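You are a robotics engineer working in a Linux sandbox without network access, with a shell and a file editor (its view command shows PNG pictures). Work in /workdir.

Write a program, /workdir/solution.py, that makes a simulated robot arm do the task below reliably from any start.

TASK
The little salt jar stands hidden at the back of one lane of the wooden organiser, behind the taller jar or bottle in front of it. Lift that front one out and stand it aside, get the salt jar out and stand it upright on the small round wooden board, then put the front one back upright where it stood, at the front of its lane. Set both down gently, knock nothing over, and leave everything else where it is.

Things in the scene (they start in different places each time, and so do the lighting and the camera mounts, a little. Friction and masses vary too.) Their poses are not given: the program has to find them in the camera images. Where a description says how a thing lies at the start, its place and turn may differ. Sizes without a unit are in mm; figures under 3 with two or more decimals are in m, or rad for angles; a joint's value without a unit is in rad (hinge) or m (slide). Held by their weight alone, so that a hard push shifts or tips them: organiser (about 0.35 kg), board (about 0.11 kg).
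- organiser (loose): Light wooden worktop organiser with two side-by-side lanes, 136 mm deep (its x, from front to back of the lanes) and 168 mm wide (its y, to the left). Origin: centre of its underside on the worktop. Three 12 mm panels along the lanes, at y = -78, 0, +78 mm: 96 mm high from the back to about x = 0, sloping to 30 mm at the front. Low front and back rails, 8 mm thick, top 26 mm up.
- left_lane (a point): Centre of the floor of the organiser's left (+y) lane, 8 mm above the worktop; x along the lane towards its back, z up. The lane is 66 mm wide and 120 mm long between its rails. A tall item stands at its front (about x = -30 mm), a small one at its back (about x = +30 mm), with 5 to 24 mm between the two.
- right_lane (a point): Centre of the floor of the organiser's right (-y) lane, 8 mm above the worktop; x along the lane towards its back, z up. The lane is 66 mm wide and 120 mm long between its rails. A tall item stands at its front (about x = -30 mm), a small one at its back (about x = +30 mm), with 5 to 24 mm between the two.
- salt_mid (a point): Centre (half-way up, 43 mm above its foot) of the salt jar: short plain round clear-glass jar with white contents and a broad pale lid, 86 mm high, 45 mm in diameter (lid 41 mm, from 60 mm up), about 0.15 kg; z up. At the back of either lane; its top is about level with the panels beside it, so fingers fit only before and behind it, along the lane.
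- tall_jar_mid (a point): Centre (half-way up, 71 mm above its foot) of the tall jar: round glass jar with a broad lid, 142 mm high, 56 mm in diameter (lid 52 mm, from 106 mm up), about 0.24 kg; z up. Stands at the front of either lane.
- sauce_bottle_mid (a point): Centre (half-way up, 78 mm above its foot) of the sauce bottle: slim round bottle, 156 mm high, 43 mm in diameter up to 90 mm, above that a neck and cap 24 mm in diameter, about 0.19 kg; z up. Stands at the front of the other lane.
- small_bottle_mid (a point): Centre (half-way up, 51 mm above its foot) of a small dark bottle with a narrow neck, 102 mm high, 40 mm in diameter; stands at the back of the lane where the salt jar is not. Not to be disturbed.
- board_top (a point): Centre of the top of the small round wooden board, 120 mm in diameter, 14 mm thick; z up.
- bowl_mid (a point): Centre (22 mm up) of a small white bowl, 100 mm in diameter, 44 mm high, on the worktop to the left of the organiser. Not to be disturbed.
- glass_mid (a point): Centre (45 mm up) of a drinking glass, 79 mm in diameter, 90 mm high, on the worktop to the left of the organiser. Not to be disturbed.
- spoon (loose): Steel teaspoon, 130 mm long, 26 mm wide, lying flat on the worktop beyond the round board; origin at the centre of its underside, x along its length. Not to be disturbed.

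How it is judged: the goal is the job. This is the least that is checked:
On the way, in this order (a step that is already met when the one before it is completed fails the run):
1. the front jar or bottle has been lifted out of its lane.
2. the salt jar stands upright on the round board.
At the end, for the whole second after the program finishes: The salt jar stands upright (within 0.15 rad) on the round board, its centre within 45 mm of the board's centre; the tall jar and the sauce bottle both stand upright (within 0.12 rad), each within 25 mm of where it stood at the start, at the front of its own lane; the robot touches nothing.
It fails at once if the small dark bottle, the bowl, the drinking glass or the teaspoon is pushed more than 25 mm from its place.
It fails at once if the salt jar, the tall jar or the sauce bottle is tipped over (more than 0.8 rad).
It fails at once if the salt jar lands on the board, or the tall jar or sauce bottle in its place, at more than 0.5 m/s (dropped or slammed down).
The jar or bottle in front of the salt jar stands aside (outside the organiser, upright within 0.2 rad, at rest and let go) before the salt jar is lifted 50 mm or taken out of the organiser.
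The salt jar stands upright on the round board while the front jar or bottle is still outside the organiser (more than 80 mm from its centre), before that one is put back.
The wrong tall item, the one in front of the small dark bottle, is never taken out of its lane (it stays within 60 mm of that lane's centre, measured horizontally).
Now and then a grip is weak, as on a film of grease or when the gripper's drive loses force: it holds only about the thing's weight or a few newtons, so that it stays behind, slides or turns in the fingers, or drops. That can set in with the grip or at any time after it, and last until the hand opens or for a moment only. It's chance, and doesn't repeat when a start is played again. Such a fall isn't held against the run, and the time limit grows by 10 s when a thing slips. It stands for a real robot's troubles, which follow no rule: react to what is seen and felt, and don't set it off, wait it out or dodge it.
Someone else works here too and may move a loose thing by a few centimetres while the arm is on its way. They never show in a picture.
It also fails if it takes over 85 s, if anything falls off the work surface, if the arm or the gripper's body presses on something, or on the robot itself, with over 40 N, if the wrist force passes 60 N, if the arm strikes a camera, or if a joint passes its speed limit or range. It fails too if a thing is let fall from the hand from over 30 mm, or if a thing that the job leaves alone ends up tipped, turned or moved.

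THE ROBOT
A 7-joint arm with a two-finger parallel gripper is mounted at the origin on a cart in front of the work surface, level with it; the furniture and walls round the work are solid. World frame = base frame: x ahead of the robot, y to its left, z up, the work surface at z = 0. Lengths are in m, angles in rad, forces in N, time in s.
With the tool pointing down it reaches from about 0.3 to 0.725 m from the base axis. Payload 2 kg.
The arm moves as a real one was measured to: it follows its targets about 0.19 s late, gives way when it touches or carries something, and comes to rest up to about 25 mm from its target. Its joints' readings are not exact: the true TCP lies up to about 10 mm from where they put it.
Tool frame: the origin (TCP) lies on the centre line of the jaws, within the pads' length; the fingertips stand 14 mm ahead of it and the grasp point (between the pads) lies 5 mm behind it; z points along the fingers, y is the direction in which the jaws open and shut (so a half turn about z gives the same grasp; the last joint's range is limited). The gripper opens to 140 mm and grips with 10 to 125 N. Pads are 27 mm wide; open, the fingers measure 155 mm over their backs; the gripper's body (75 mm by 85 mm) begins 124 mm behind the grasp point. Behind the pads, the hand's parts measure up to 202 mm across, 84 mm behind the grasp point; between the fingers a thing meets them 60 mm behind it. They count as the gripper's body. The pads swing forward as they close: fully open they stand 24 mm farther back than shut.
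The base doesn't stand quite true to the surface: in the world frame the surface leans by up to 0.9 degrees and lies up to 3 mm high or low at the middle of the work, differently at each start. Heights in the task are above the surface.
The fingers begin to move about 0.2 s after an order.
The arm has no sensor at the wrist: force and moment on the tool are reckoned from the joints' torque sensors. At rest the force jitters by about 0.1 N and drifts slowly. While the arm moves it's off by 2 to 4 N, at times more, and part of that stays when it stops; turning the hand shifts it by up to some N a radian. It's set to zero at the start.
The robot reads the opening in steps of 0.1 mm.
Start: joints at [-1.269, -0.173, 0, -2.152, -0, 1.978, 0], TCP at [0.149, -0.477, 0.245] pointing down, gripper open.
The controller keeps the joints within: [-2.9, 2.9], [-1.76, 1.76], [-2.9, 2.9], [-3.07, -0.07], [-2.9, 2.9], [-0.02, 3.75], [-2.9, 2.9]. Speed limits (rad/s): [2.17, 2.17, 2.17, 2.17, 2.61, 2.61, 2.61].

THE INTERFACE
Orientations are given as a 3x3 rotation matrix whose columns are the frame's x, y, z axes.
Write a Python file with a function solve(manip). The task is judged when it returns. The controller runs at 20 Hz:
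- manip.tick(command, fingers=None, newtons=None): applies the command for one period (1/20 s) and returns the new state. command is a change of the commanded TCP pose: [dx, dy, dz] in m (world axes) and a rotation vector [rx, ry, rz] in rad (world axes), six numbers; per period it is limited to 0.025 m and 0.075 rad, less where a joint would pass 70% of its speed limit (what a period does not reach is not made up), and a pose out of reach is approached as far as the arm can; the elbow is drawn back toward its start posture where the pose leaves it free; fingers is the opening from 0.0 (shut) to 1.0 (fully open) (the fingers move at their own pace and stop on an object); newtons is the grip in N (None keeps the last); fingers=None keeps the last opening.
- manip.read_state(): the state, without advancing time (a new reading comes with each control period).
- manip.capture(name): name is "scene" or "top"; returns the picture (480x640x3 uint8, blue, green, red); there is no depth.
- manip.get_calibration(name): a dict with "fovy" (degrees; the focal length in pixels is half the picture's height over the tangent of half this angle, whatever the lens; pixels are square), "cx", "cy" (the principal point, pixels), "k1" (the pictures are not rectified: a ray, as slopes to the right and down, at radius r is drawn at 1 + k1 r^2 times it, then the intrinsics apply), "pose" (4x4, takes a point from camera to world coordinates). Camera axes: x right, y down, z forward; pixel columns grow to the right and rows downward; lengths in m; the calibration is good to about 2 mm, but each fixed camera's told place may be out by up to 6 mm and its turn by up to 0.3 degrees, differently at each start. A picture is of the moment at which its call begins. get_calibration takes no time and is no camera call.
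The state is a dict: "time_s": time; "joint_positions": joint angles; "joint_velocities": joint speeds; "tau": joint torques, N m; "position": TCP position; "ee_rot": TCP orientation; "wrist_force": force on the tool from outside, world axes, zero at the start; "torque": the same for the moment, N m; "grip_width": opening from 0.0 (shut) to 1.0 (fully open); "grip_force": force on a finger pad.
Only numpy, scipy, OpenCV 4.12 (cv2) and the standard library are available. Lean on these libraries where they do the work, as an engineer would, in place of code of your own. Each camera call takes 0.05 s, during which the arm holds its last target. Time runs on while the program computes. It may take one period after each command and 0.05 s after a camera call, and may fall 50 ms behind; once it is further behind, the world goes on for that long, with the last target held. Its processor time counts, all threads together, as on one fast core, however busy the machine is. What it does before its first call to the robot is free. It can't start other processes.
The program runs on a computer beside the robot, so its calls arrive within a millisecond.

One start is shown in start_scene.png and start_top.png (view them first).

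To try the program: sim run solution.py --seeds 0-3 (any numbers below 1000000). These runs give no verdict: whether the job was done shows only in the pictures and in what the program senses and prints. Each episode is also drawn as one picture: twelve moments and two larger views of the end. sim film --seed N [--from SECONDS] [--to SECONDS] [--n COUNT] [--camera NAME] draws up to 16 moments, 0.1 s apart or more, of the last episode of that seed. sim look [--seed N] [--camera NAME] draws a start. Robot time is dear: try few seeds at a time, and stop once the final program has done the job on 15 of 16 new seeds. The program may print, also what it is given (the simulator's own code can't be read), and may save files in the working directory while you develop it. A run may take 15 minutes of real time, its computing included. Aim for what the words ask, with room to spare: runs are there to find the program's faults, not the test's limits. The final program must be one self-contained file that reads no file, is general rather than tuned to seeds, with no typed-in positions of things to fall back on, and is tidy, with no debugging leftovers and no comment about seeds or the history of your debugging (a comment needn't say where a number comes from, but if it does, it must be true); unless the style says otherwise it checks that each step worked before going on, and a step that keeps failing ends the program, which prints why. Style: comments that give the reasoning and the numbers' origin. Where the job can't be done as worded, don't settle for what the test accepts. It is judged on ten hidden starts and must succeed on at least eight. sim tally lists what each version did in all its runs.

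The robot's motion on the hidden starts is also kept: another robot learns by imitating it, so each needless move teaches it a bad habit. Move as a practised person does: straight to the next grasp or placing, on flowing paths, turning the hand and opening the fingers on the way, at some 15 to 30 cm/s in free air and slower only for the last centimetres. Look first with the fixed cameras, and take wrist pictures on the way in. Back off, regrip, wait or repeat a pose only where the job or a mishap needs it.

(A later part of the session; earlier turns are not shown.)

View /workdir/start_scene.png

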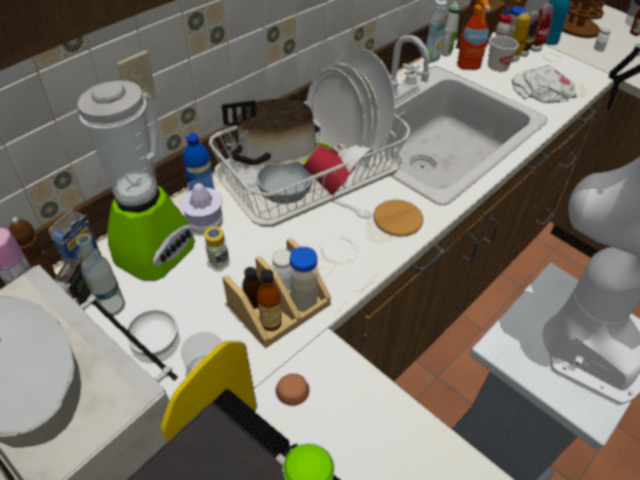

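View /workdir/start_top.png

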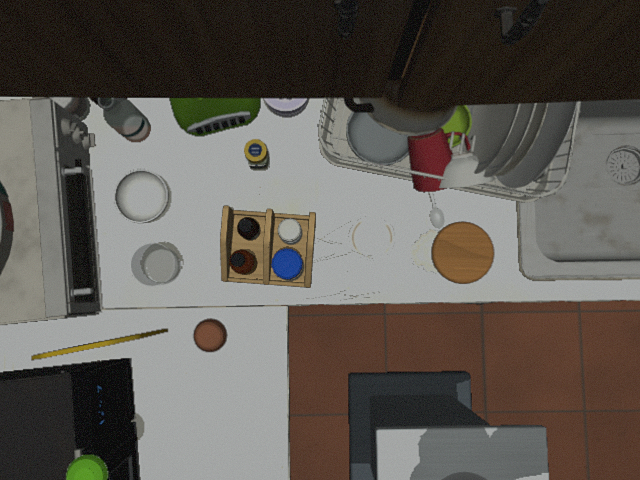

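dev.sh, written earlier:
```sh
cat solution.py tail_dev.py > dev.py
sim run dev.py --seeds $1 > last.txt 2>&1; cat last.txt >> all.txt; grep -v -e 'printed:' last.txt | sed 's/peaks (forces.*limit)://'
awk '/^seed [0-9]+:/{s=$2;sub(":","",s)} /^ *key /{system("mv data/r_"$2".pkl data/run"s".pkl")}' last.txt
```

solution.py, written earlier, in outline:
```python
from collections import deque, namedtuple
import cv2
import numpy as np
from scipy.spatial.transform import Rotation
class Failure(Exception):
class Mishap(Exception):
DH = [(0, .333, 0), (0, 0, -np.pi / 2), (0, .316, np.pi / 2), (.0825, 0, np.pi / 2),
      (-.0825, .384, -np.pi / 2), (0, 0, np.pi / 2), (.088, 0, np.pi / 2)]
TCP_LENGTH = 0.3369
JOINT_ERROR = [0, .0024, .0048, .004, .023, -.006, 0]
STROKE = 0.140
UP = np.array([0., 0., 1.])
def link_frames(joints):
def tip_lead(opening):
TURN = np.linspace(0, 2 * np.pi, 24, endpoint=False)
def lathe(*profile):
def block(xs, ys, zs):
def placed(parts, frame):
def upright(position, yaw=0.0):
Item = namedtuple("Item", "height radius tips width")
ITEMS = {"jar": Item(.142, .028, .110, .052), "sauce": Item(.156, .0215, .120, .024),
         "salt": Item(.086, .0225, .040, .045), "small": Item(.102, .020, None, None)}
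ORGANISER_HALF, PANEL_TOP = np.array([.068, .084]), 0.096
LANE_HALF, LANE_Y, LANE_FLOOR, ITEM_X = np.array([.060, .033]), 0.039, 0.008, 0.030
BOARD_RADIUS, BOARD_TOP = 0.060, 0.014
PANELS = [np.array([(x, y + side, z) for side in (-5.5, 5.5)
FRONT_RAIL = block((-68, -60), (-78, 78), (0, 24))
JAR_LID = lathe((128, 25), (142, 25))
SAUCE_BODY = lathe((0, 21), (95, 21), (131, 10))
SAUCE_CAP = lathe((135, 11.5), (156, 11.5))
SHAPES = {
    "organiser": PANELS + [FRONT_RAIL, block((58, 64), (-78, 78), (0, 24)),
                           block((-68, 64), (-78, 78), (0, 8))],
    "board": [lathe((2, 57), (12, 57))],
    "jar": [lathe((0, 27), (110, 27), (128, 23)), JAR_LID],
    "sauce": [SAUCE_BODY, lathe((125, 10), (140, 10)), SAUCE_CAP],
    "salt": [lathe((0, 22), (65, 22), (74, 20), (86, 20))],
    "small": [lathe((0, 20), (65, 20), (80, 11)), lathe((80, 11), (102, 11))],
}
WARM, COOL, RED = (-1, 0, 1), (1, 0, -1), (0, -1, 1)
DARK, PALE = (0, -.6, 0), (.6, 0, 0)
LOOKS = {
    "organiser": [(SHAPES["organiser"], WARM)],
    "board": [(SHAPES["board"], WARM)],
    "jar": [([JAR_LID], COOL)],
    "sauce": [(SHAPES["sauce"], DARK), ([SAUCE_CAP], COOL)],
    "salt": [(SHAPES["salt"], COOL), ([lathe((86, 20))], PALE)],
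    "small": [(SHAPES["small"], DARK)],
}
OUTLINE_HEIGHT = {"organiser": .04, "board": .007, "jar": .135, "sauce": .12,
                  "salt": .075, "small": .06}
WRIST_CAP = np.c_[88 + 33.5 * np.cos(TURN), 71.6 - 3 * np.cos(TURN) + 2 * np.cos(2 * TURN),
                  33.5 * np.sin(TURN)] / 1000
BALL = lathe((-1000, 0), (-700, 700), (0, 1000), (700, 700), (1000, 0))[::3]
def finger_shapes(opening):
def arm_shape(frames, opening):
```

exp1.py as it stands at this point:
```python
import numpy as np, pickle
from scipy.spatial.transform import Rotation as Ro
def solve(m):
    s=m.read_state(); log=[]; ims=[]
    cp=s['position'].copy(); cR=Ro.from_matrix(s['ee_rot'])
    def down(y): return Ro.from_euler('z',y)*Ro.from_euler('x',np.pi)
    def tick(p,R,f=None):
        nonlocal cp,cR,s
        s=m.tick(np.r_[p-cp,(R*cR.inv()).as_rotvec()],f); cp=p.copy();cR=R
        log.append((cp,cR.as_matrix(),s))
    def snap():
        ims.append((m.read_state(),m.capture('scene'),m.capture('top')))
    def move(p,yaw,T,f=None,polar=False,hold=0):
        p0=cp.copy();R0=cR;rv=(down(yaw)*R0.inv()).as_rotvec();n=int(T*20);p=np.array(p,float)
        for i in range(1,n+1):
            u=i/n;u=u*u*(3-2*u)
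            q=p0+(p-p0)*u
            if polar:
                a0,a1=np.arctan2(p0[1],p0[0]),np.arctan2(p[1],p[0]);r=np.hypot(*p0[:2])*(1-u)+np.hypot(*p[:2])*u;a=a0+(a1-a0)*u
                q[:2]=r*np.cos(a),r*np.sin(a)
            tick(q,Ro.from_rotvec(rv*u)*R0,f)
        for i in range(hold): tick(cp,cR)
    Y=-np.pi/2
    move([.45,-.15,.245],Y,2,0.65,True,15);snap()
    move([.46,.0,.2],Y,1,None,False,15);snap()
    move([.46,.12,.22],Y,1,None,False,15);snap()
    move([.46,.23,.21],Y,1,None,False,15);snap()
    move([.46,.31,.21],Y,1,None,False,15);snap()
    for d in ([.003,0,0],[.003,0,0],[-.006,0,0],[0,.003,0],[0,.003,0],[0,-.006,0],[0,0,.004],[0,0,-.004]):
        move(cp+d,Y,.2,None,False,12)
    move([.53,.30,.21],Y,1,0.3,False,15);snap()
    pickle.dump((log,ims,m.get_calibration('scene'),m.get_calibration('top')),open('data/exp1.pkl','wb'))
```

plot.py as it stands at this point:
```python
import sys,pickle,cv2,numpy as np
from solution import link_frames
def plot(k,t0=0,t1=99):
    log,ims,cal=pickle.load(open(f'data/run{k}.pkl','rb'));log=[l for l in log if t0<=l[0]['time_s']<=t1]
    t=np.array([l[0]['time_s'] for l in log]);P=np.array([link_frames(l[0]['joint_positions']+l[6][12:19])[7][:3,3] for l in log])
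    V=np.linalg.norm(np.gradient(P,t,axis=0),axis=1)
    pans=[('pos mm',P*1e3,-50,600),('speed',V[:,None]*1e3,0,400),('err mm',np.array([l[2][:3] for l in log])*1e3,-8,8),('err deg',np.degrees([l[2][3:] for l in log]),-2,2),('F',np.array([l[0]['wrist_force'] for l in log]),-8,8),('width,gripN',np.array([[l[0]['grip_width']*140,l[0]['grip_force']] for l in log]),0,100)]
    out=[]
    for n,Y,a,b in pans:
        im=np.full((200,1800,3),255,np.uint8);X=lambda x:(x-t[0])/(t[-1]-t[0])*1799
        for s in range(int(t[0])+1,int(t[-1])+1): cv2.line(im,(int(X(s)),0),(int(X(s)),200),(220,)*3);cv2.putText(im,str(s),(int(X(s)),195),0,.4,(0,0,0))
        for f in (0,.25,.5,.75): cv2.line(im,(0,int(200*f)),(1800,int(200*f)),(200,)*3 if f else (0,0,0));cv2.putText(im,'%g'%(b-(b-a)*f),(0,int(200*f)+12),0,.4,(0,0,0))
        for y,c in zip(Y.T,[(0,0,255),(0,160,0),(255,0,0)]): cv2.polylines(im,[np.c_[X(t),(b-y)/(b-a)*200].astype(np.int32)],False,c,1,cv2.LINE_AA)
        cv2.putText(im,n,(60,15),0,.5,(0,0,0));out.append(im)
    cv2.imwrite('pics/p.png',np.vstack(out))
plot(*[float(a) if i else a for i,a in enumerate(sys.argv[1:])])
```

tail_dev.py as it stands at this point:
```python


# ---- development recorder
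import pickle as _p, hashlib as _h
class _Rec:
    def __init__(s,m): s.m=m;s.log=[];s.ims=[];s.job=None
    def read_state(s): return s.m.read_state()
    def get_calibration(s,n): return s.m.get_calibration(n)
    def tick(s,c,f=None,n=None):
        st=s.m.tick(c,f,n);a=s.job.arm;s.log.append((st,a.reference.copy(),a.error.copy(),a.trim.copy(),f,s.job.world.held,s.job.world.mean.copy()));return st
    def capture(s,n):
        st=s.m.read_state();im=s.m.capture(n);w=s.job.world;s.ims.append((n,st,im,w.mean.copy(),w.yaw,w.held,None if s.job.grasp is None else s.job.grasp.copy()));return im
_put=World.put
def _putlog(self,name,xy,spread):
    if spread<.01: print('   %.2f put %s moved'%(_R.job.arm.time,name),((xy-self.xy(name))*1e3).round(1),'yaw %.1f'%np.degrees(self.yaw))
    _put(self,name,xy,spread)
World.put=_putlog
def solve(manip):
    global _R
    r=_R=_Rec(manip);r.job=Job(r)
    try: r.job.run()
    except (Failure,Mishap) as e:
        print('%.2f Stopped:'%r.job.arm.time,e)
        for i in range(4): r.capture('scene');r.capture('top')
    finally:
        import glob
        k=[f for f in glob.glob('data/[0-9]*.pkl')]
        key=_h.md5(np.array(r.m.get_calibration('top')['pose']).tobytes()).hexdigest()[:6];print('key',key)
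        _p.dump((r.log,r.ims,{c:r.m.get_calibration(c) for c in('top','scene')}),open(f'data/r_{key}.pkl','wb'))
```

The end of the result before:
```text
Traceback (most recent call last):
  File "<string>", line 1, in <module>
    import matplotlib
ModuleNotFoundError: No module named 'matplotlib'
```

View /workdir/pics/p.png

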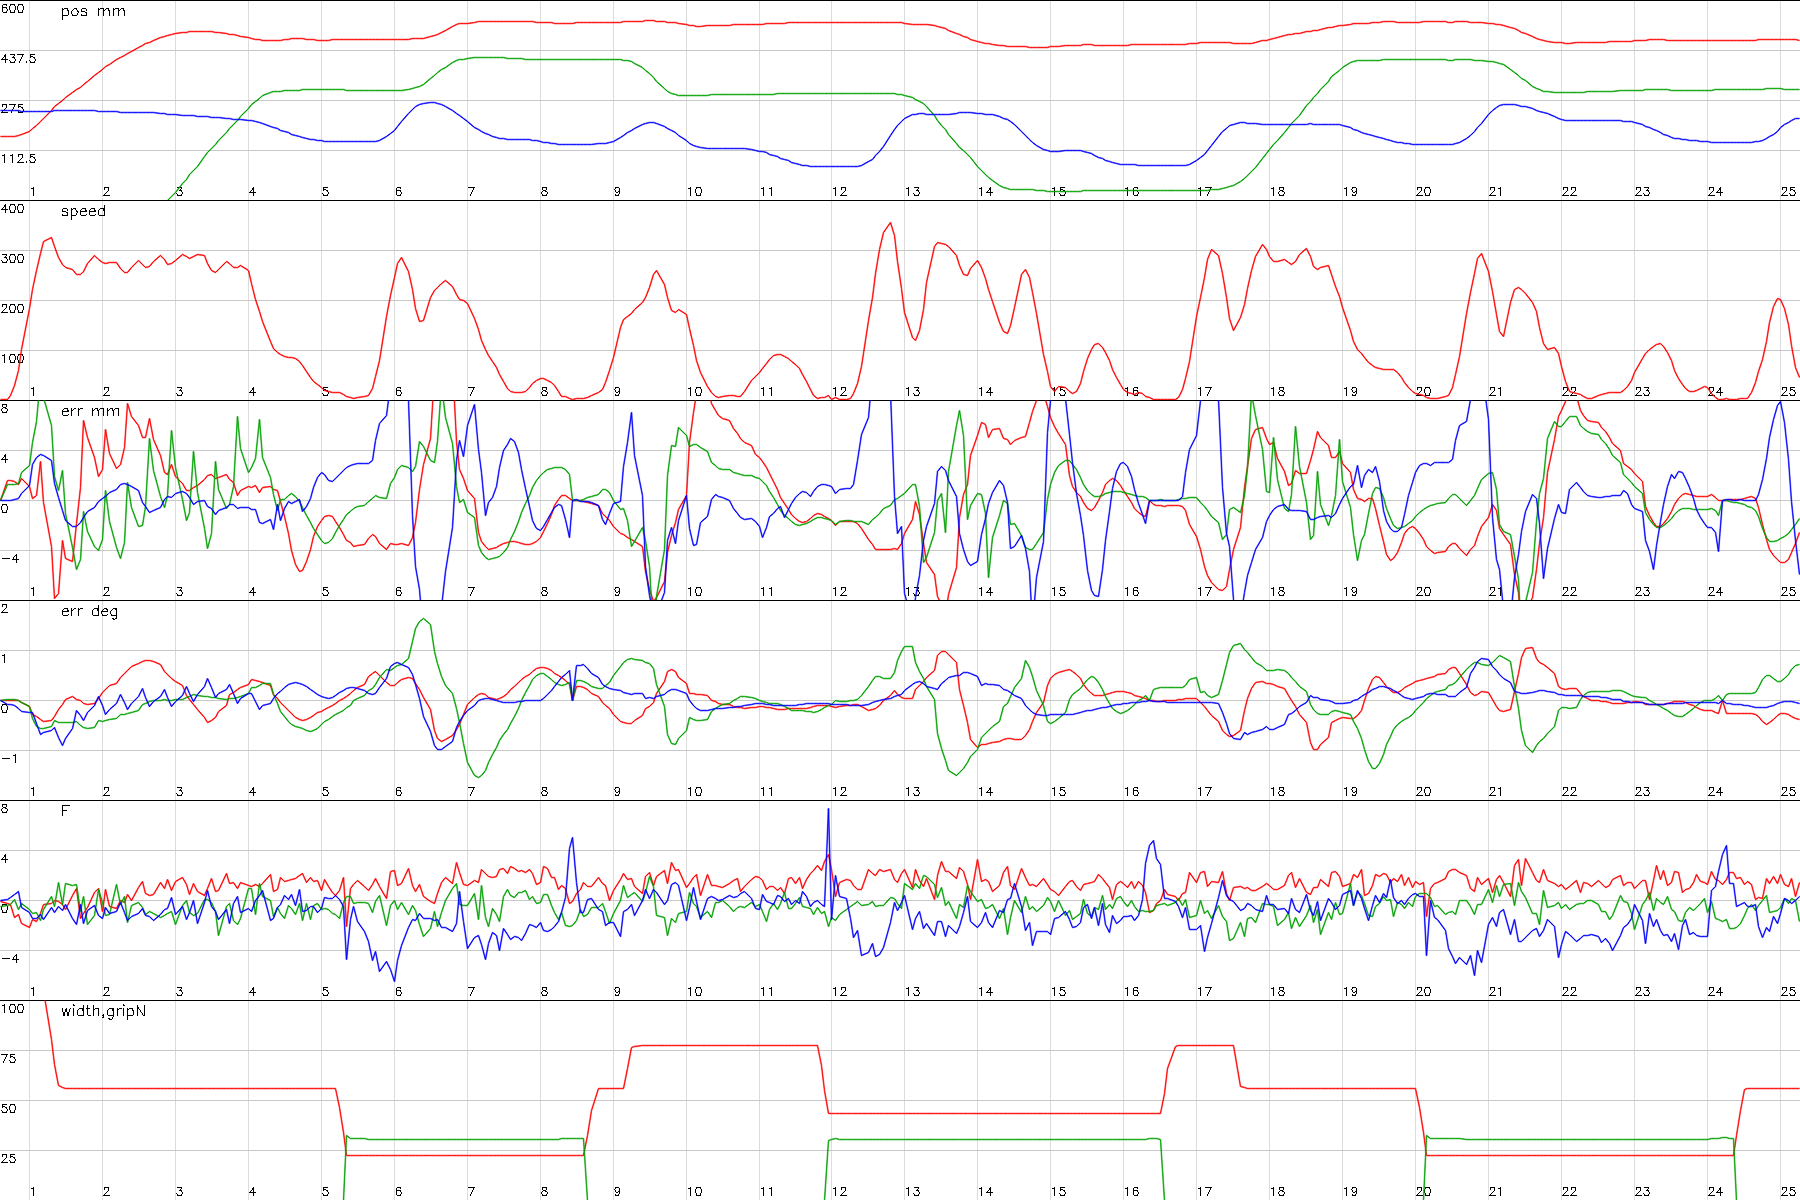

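```bash
cd /workdir; sed -i 's/s.job.world.mean.copy()));return st/s.job.world.mean.copy(),a.command[0].copy(),a.command[1].as_matrix()));return st/' tail_dev.py; bash dev.sh 2-3
cat > id.py <<'E'
import pickle,numpy as np,sys
from solution import *
from scipy.optimize import least_squares
np.set_printoptions(precision=3,suppress=True,linewidth=220)
def jac(q):
    F=link_frames(q);p=F[7][:3,3];return np.array([np.r_[np.cross(f[:3,2],p-f[:3,3]),f[:3,2]] for f in F[:7]]).T
S=[]
log=pickle.load(open('data/exp1.pkl','rb'))[0];S.append([(s,c,R,None) for c,R,s in log])
for k in (2,3):
    log=pickle.load(open(f'data/run{k}.pkl','rb'))[0];S.append([(l[0],l[7],l[8],l[5]) for l in log])
def data(d):
    E=[];Js=[];V=[];A=[];L=[]
    for log in S:
        t=np.array([l[0]['time_s'] for l in log]);v=np.array([l[0]['joint_velocities'] for l in log]);a=np.gradient(v,t,axis=0)
        tt=np.arange(t[0],t[-1]+.01,.05);idx=np.searchsorted(t,tt+.001)-1
        C=np.array([l[1] for l in log])[idx];Rs=np.array([l[2] for l in log])[idx]
        for i,l in enumerate(log):
            s=l[0]
            if i<6 or abs(s['wrist_force'][2])>5:continue
            u=(t[i]-d-t[0])/.05;j=min(int(u),len(tt)-2);f=u-j
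            c=C[j]*(1-f)+C[j+1]*f;r=Rotation.from_matrix(Rs[j:j+2]@s['ee_rot'].T).as_rotvec()
            E.append(np.r_[c-s['position'],r[0]*(1-f)+r[1]*f]);Js.append(jac(s['joint_positions']));V.append(v[i]);A.append(a[i]);L.append({None:0,'jar':2.4,'sauce':1.9,'salt':1.5}[l[3]])
    return map(np.array,(E,Js,V,A,L))
Wt=np.r_[1,1,1,.15,.15,.15]*1e3
Kq=np.array([40,30,50,25,35,25,10.]);Kx=np.array([750,750,750,15,15,15.])
for d in (0,.05,.1,.15):
  E,J,V,A,L=data(d);mv=np.abs(V).max(1)>.05
  for hyp in (0,.5,1):
    K=np.diag(Kq)+hyp*np.einsum('nai,a,naj->nij',J,Kx,J);Cm=J@np.linalg.inv(K)
    X=np.concatenate([Cm*np.tanh(V/.02)[:,None],Cm*V[:,None],Cm*A[:,None],Cm,(J@V[...,None]),Cm@(J[:,2,:]*L[:,None])[...,None],np.einsum('nai,nbi,nb->nab',Cm,J,np.einsum('nbi,ni->nb',J,A))[...,:3].sum(-1,keepdims=True)],2)
    Xw=(X*Wt[:,None])[mv].reshape(-1,X.shape[2]);y=(E*Wt)[mv].ravel();b=np.linalg.lstsq(Xw,y,rcond=None)[0];r=(y-Xw@b).reshape(-1,6)
    print(d,hyp,r.std(0));print('    fr',b[:7],'D',b[7:14],'M',b[14:21],'c',b[21:28],b[28:])
E
python3 id.py
```

```text
seed 2: ran (25.28 s, 0.38 s of it while the program computed)
   {'wrist_N': 5.67, 'joint_speed': 0.45}; upsets: ['board was moved 19 mm at 14.1 s']
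    8.48 placed sauce touched True height -0.4 off [0.83641066 1.31041584]
       8.48 put sauce moved [-80.1 -26.6] yaw 0.8
       14.38 put board moved [17.6 -8.8] yaw 0.8
    15.98 placed salt touched True height -4.5 off [ 0.972229   -0.14194702]
       15.98 put salt moved [ -91.8 -319.8] yaw 0.8
    22.88 placed sauce touched True height 0.4 off [0.74393372 0.09901588]
       22.88 put sauce moved [83.1 25.9] yaw 0.8
    key a8c740
seed 3: ran (24.57 s, 0.53 s of it while the program computed)
   {'wrist_N': 6.23, 'joint_speed': 0.38}; upsets: ['board was moved 25 mm at 2.2 s']
       2.46 put board moved [-13.1  22.6] yaw 6.9
    8.36 placed sauce touched True height -1.2 off [0.08308295 0.8769516 ]
       8.36 put sauce moved [-23.2 -98.1] yaw 6.9
    15.76 placed salt touched True height -3.8 off [ 2.04536788 -0.16592187]
       15.76 put salt moved [ -64.1 -311.4] yaw 6.9
    22.11 placed sauce touched True height 1.0 off [-0.06199506 -0.15682633]
       22.11 put sauce moved [23.4 98.9] yaw 6.9
    key 8dfb83
seed 2 drawn, picture: /workdir/pics/film_37_2.png
seed 3 drawn, picture: /workdir/pics/film_37_3.png
2 run
0 0 [4.537 3.278 3.815 1.444 1.567 0.938]
    fr [0.154 0.134 0.265 0.124 0.576 0.23  0.163] D [ 0.03   0.974 -0.333  1.158 -2.624  1.894  0.192] M [0.9   0.907 1.102 0.731 0.378 0.508 0.159] c [ 0.532 -0.271 -0.614 -0.205  0.317  0.313 -0.065] [ 0.162  0.116 -0.52 ]
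0 0.5 [3.964 3.074 3.18  1.738 1.984 1.034]
    fr [0.192 1.112 1.029 0.936 1.491 1.03  0.372] D [ 4.582  2.843  0.848  4.826 -5.156  0.67   0.411] M [ 0.482  1.475  0.454  0.968 -0.03   0.411  0.137] c [ 1.655 -0.996 -0.942  0.674  0.696  0.765 -0.107] [0.153 1.166 6.667]
0 1 [4.347 3.171 3.33  1.706 2.162 0.964]
    fr [-0.005  1.713  1.347  0.999  1.687  1.353  0.449] D [ 0.949  2.215 -4.476  3.346 -7.281 -0.484  0.25 ] M [-0.041  1.821  0.113  0.892 -0.271  0.363  0.139] c [ 2.297 -1.73  -0.496  1.633  0.911  1.303 -0.122] [ 0.173  1.918 14.042]
0.05 0 [3.798 2.789 2.905 1.363 1.451 0.899]
    fr [0.177 0.094 0.308 0.118 0.554 0.242 0.17 ] D [-0.257  1.315 -0.81   1.31  -2.009  1.908  0.13 ] M [0.537 0.571 0.566 0.418 0.184 0.291 0.075] c [ 0.447 -0.247 -0.506 -0.173  0.314  0.295 -0.065] [ 0.111  0.113 -0.277]
0.05 0.5 [3.309 2.639 2.205 1.47  1.84  0.978]
    fr [0.402 0.876 1.272 0.943 1.351 0.988 0.365] D [ 0.981  3.495 -2.425  4.314 -4.434  0.616  0.211] M [ 0.174  1.03  -0.206  0.46  -0.222  0.135  0.049] c [ 1.467 -1.028 -0.693  0.821  0.631  0.817 -0.099] [0.108 1.136 4.439]
0.05 1 [3.692 2.746 2.336 1.513 2.047 0.921]
    fr [0.387 1.371 1.728 1.045 1.502 1.274 0.441] D [-4.11   3.571 -7.687  2.854 -6.039 -0.294  0.088] M [-0.169  1.291 -0.475  0.425 -0.469  0.081  0.052] c [ 2.074 -1.83  -0.256  1.898  0.819  1.425 -0.115] [0.125 1.855 8.984]
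0.1 0 [3.577 2.737 2.737 1.358 1.382 0.864]
    fr [0.14  0.056 0.242 0.102 0.479 0.24  0.166] D [-0.532  1.363 -0.876  1.277 -1.487  1.758  0.047] M [ 0.191  0.31   0.202  0.175 -0.133  0.138  0.012] c [ 0.442 -0.239 -0.507 -0.162  0.301  0.292 -0.065] [ 0.074  0.112 -0.049]
0.1 0.5 [3.197 2.675 2.206 1.349 1.757 0.937]
    fr [0.292 0.7   0.947 0.848 1.169 0.934 0.347] D [-1.064  3.796 -1.935  4.124 -3.304  0.539  0.078] M [-0.468  0.678 -0.5    0.052 -0.576 -0.06  -0.033] c [ 1.412 -1.049 -0.652  0.887  0.574  0.851 -0.094] [0.072 1.148 2.999]
0.1 1 [3.547 2.743 2.313 1.435 1.966 0.895]
    fr [0.307 1.125 1.298 0.956 1.293 1.191 0.424] D [-7.029  4.287 -5.811  2.814 -4.4   -0.218 -0.027] M [-0.902  0.872 -0.59   0.047 -0.796 -0.115 -0.039] c [ 2.011 -1.886 -0.267  2.024  0.738  1.494 -0.112] [0.086 1.879 5.559]
0.15 0 [3.502 2.788 2.77  1.359 1.373 0.875]
    fr [0.15  0.033 0.243 0.095 0.469 0.249 0.167] D [-0.719  1.509 -0.843  1.32  -1.43   1.701  0.023] M [-0.08   0.097 -0.076 -0.015 -0.197  0.002 -0.039] c [ 0.46  -0.232 -0.528 -0.152  0.298  0.286 -0.065] [0.027 0.109 0.103]
0.15 0.5 [3.195 2.757 2.45  1.309 1.754 0.935]
    fr [0.393 0.565 0.971 0.816 1.109 0.97  0.345] D [-3.225  4.116 -2.342  3.79  -3.266  0.151 -0.032] M [-0.941  0.331 -0.711 -0.254 -0.617 -0.196 -0.085] c [ 1.421 -1.06  -0.634  0.939  0.542  0.858 -0.089] [0.028 1.141 1.767]
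0.15 1 [3.514 2.82  2.529 1.427 1.965 0.905]
    fr [0.502 0.934 1.348 0.936 1.212 1.236 0.425] D [-10.092   4.925  -5.586   2.546  -4.012  -0.621  -0.13 ] M [-1.442  0.438 -0.67  -0.251 -0.833 -0.247 -0.092] c [ 2.018 -1.918 -0.257  2.118  0.697  1.52  -0.108] [0.04  1.876 2.721]
```

```bash
cd /workdir; cat > id2.py <<'E'
exec(open('id.py').read().split('Wt=')[0])
S=S[1:2]
E,J,V,A,L=data(.1)
# joint error with joint 3's share set to zero
eq=np.array([np.linalg.solve(np.delete(j,2,1),e) for j,e in zip(J,E)]);V2=np.delete(V,2,1);V2[:,0]+=V[:,2]
out=[]
for i in range(6):
    im=np.full((260,1900,3),255,np.uint8);cv2.line(im,(0,130),(1900,130),(0,0,0))
    for f in (-.02,-.01,.01,.02): cv2.line(im,(0,int(130-f*3000)),(1900,int(130-f*3000)),(220,)*3)
    for y,c in((eq[:,i],(0,0,255)),(V2[:,i]*.06,(255,0,0))): cv2.polylines(im,[np.c_[np.arange(len(y))*1900/len(y),130-y*3000].astype(np.int32)],False,c,1,cv2.LINE_AA)
    out.append(im)
cv2.imwrite('pics/p.png',np.vstack(out))
E
python3 id2.py
```

View /workdir/pics/p.png

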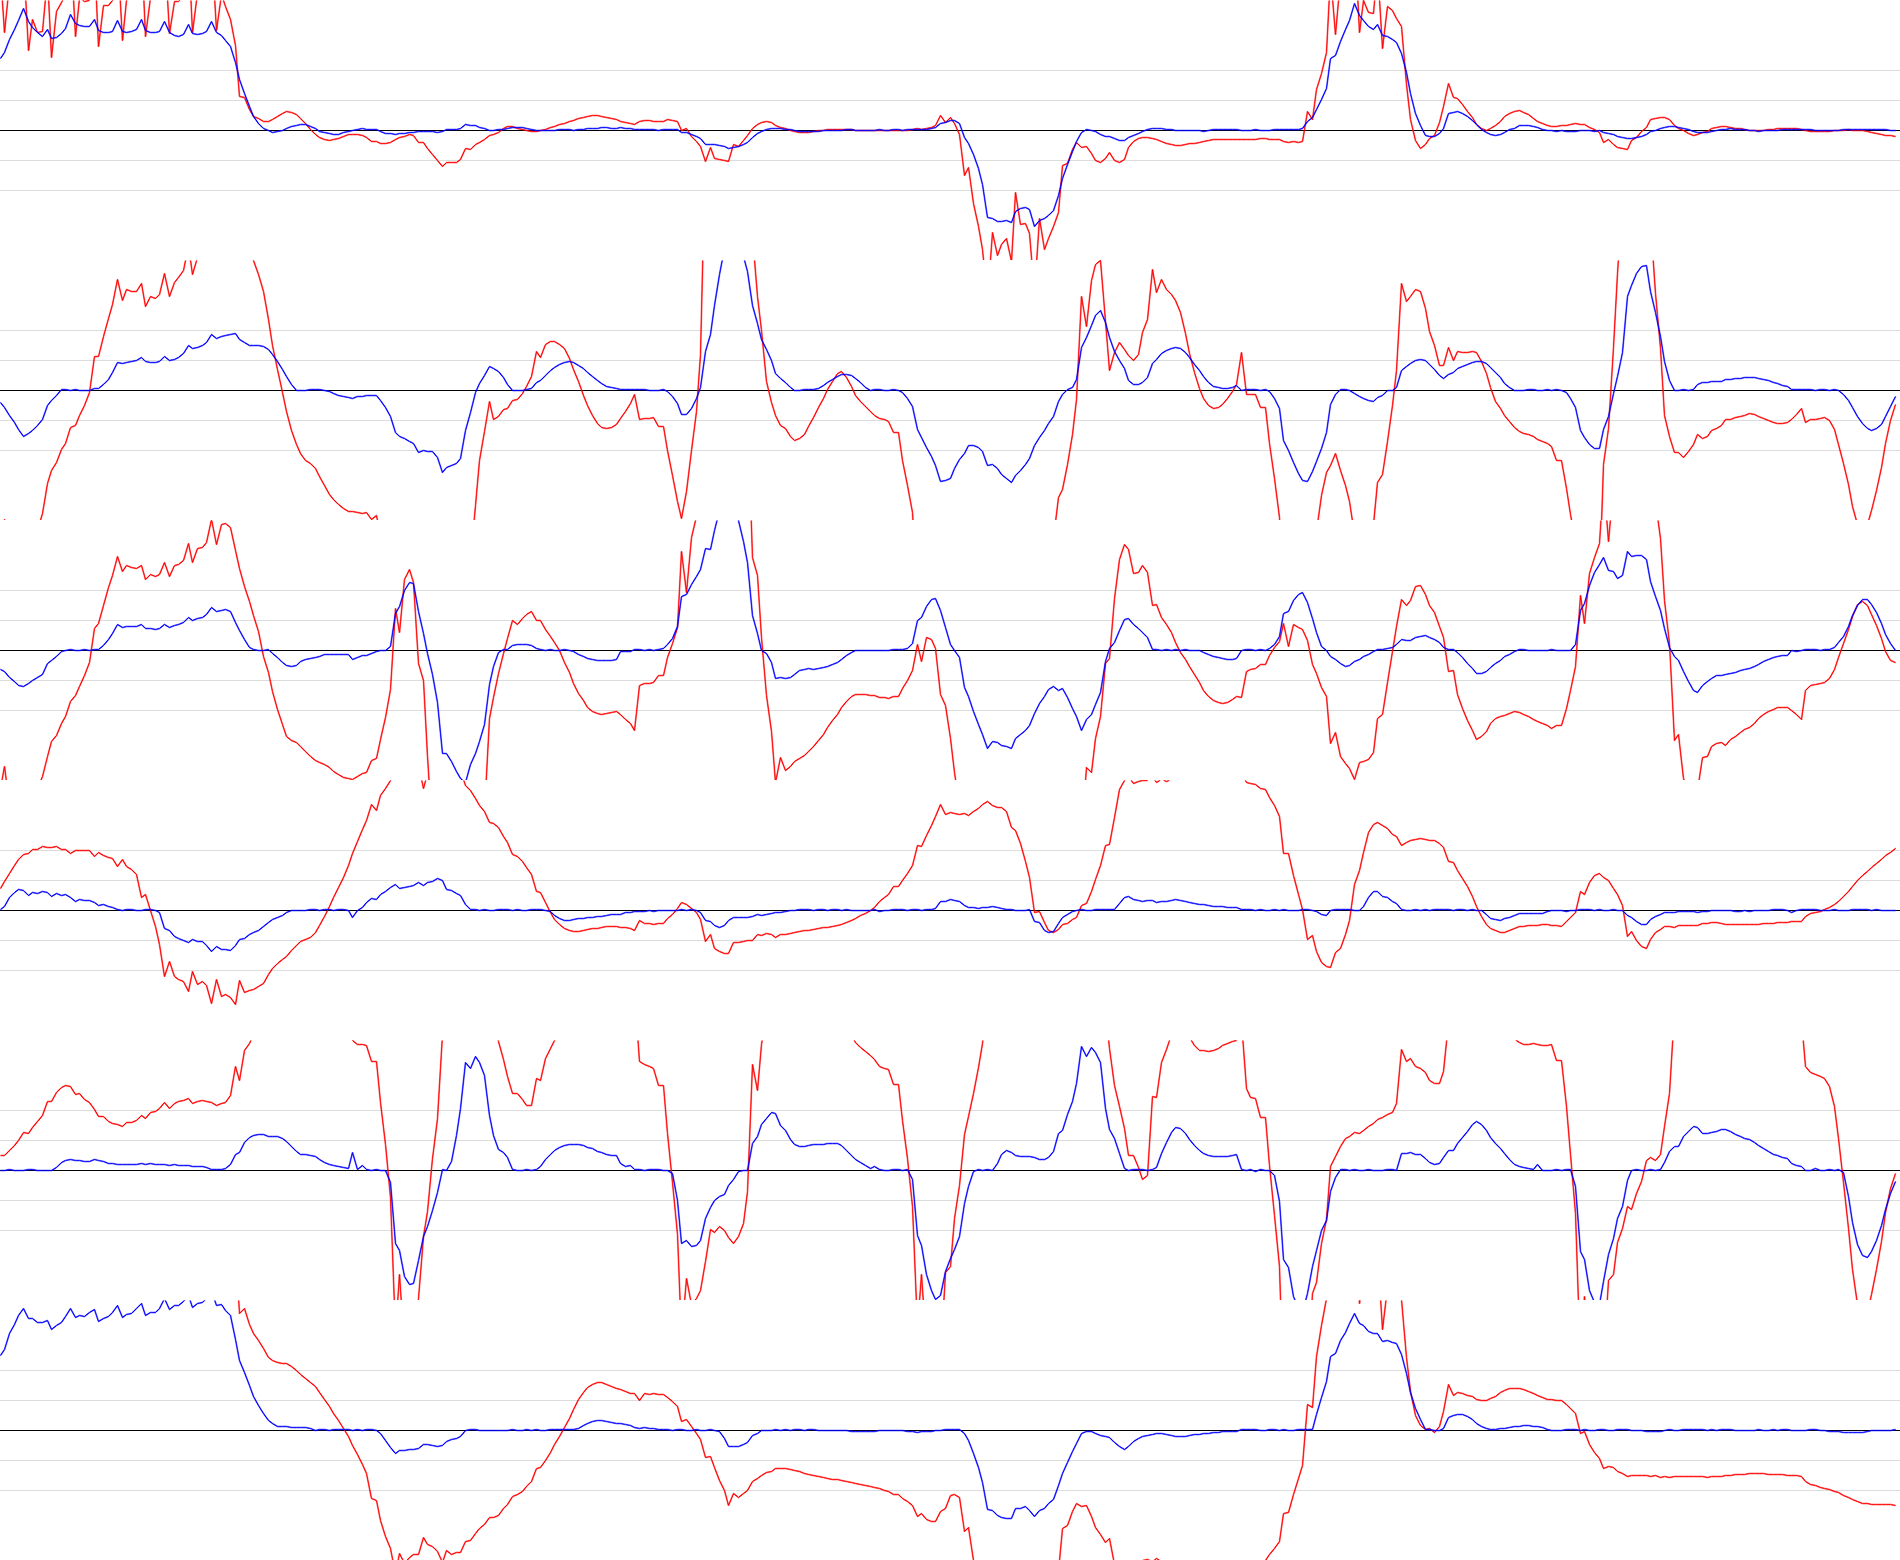

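```bash
cd /workdir; which gcc cc g++; cat > armsim.py <<'E'
import pickle,numpy as np
from solution import link_frames,Rotation
import cv2
MS=[4.97,.65,3.23,3.59,1.23,1.67,.74,1.05]
COM=np.array([[0,0,-.05],[0,-.03,0],[.03,.04,-.07],[-.05,.1,.03],[-.01,.04,-.04],[.06,-.01,-.01],[.01,0,.06],[0,0,-.16]])
def jac(q,F=None):
    F=np.array(F or link_frames(q));z=F[:7,:3,2];return np.r_[np.cross(z,F[7,:3,3]-F[:7,:3,3]).T,z.T]
def mass(q):
    F=np.array(link_frames(q));z=F[:7,:3,2];M=np.zeros((7,7))
    for i in range(8):
        Jv=np.cross(z,F[i,:3,:3]@COM[i]+F[i,:3,3]-F[:7,:3,3]);Jv[i+1:]=0;Jw=z.copy();Jw[i+1:]=0
        M+=MS[i]*(Jv@Jv.T+.004*Jw@Jw.T)
    return M
P0=np.log(np.r_[[40,30,50,25,35,25,10],[4,6,5,5,3,2,1],400,15,37,2,[.4,1,.8,1,1,.8,.35],.1,.05,.02])
def step(q,v,qc0,qc1,qc2,J,M,p,bias,load):
    # one period; qc2 newest command; delay in (0, 0.1)
    Kq,Dq,(kx,kr,dx,dr),fr,arm,delay,v0=p[:7],p[7:14],p[14:18],p[18:25],p[25],p[26],p[27]
    K=np.diag(Kq)+J.T*np.r_[[kx]*3,[kr]*3]@J;D=np.diag(Dq)+J.T*np.r_[[dx]*3,[dr]*3]@J;M=M+arm*np.eye(7);h=.0125;A=M+h*D+h*h*K*.5
    ext=bias-J[2]*load
    for i in range(4):
        t=(i+1)*h-delay;w2=min(max(t/h,0),1);w1=min(max((t+.05)/h,0),1)
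        qc=qc0+(qc1-qc0)*w1+(qc2-qc1)*w2;rhs=M@v+h*(K@(qc-q)+ext);u=v
        for _ in range(3): u=np.linalg.solve(A+np.diag(h*fr/np.sqrt(u*u+(v0*.2)**2)),rhs)
        v=u;q=q+h*v
    return q,v
def prep(log):
    t=np.array([l[0]['time_s'] for l in log]);tt=np.arange(t[0],t[-1]+.01,.05);idx=np.searchsorted(t,tt+.001)-1;ok=np.abs(t[idx]-tt)<.01
    Q=np.array([np.interp(tt,t,[l[0]['joint_positions'][j] for l in log]) for j in range(7)]).T
    QC=[];Js=[];Ms=[];L=[]
    for q,i in zip(Q,idx):
        qc=q.copy()
        for _ in range(3):
            F=link_frames(qc);e=np.r_[log[i][1]-F[7][:3,3],cv2.Rodrigues(log[i][2]@F[7][:3,:3].T)[0].ravel()];qc+=np.linalg.pinv(jac(qc,F))@e
        QC.append(qc);Js.append(jac(q));Ms.append(mass(q));L.append({None:0,'jar':2.4,'sauce':1.9,'salt':1.5}[log[i][3]])
    free=np.array([abs(log[i][0]['wrist_force'][2])<5 for i in idx])
    return Q,np.array(QC),np.array(Js),Ms,L,ok&free
W=np.r_[1,1,1,.12,.12,.12]*1e3
def resid(x,D):
    p=np.exp(x[:28]);out=[]
    for Q,QC,Js,Ms,L,ok in D:
        q=Q[0].copy();v=np.zeros(7)
        for i in range(2,len(Q)):
            q,v=step(q,v,QC[i-2],QC[i-1],QC[i],Js[i],Ms[i],p,x[28:35],L[i])
            if ok[i]: out.append(Js[i]@(q-Q[i])*W)
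    return np.r_[np.ravel(out),(x[:28]-P0)*3,x[28:]*3]
if __name__=='__main__':
    from scipy.optimize import least_squares
    from multiprocessing import Pool
    from functools import partial
    np.set_printoptions(precision=3,suppress=True,linewidth=220)
    S=[[(s,c,R,None) for c,R,s in pickle.load(open('data/exp1.pkl','rb'))[0]]]
    for k in (2,3): S.append([(l[0],l[7],l[8],l[5]) for l in pickle.load(open(f'data/run{k}.pkl','rb'))[0]])
    D=[prep(s) for s in S];x=np.r_[P0,np.zeros(7)]
    print(resid(x,D)[:-35].reshape(-1,6).std(0))
    with Pool(4) as pool:
        def J(x,D):
            r=pool.map(partial(resid,D=D),[x]+list(x+np.eye(35)*.01));return (np.array(r[1:])-r[0]).T/.01
        r=least_squares(resid,x,J,args=(D,),max_nfev=20,loss='soft_l1',f_scale=2)
    print(r.fun[:-35].reshape(-1,6).std(0),np.exp(r.x[:28]),r.x[28:]);np.save('data/arm.npy',r.x)
E
OPENBLAS_NUM_THREADS=1 timeout 1500 python3 armsim.py
```

```text
[4.253 4.892 3.78  0.709 0.806 0.652]
[1.229 0.992 1.259 0.374 0.557 0.497] [134.132  60.876 253.798  16.135 117.676  71.775  21.449  19.826  12.01   39.803   6.684   9.23   10.521   2.346 238.032   8.805  13.526   4.226   0.646   1.133   1.367   0.559   2.944   1.662   0.623   0.292   0.076
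   0.002] [-0.455  1.225 -0.07  -0.652 -1.867 -1.487  0.232]
which: no gcc in (/usr/local/sbin:/usr/local/bin:/usr/sbin:/usr/bin:/sbin:/bin)
which: no cc in (/usr/local/sbin:/usr/local/bin:/usr/sbin:/usr/bin:/sbin:/bin)
which: no g++ in (/usr/local/sbin:/usr/local/bin:/usr/sbin:/usr/bin:/sbin:/bin)
```

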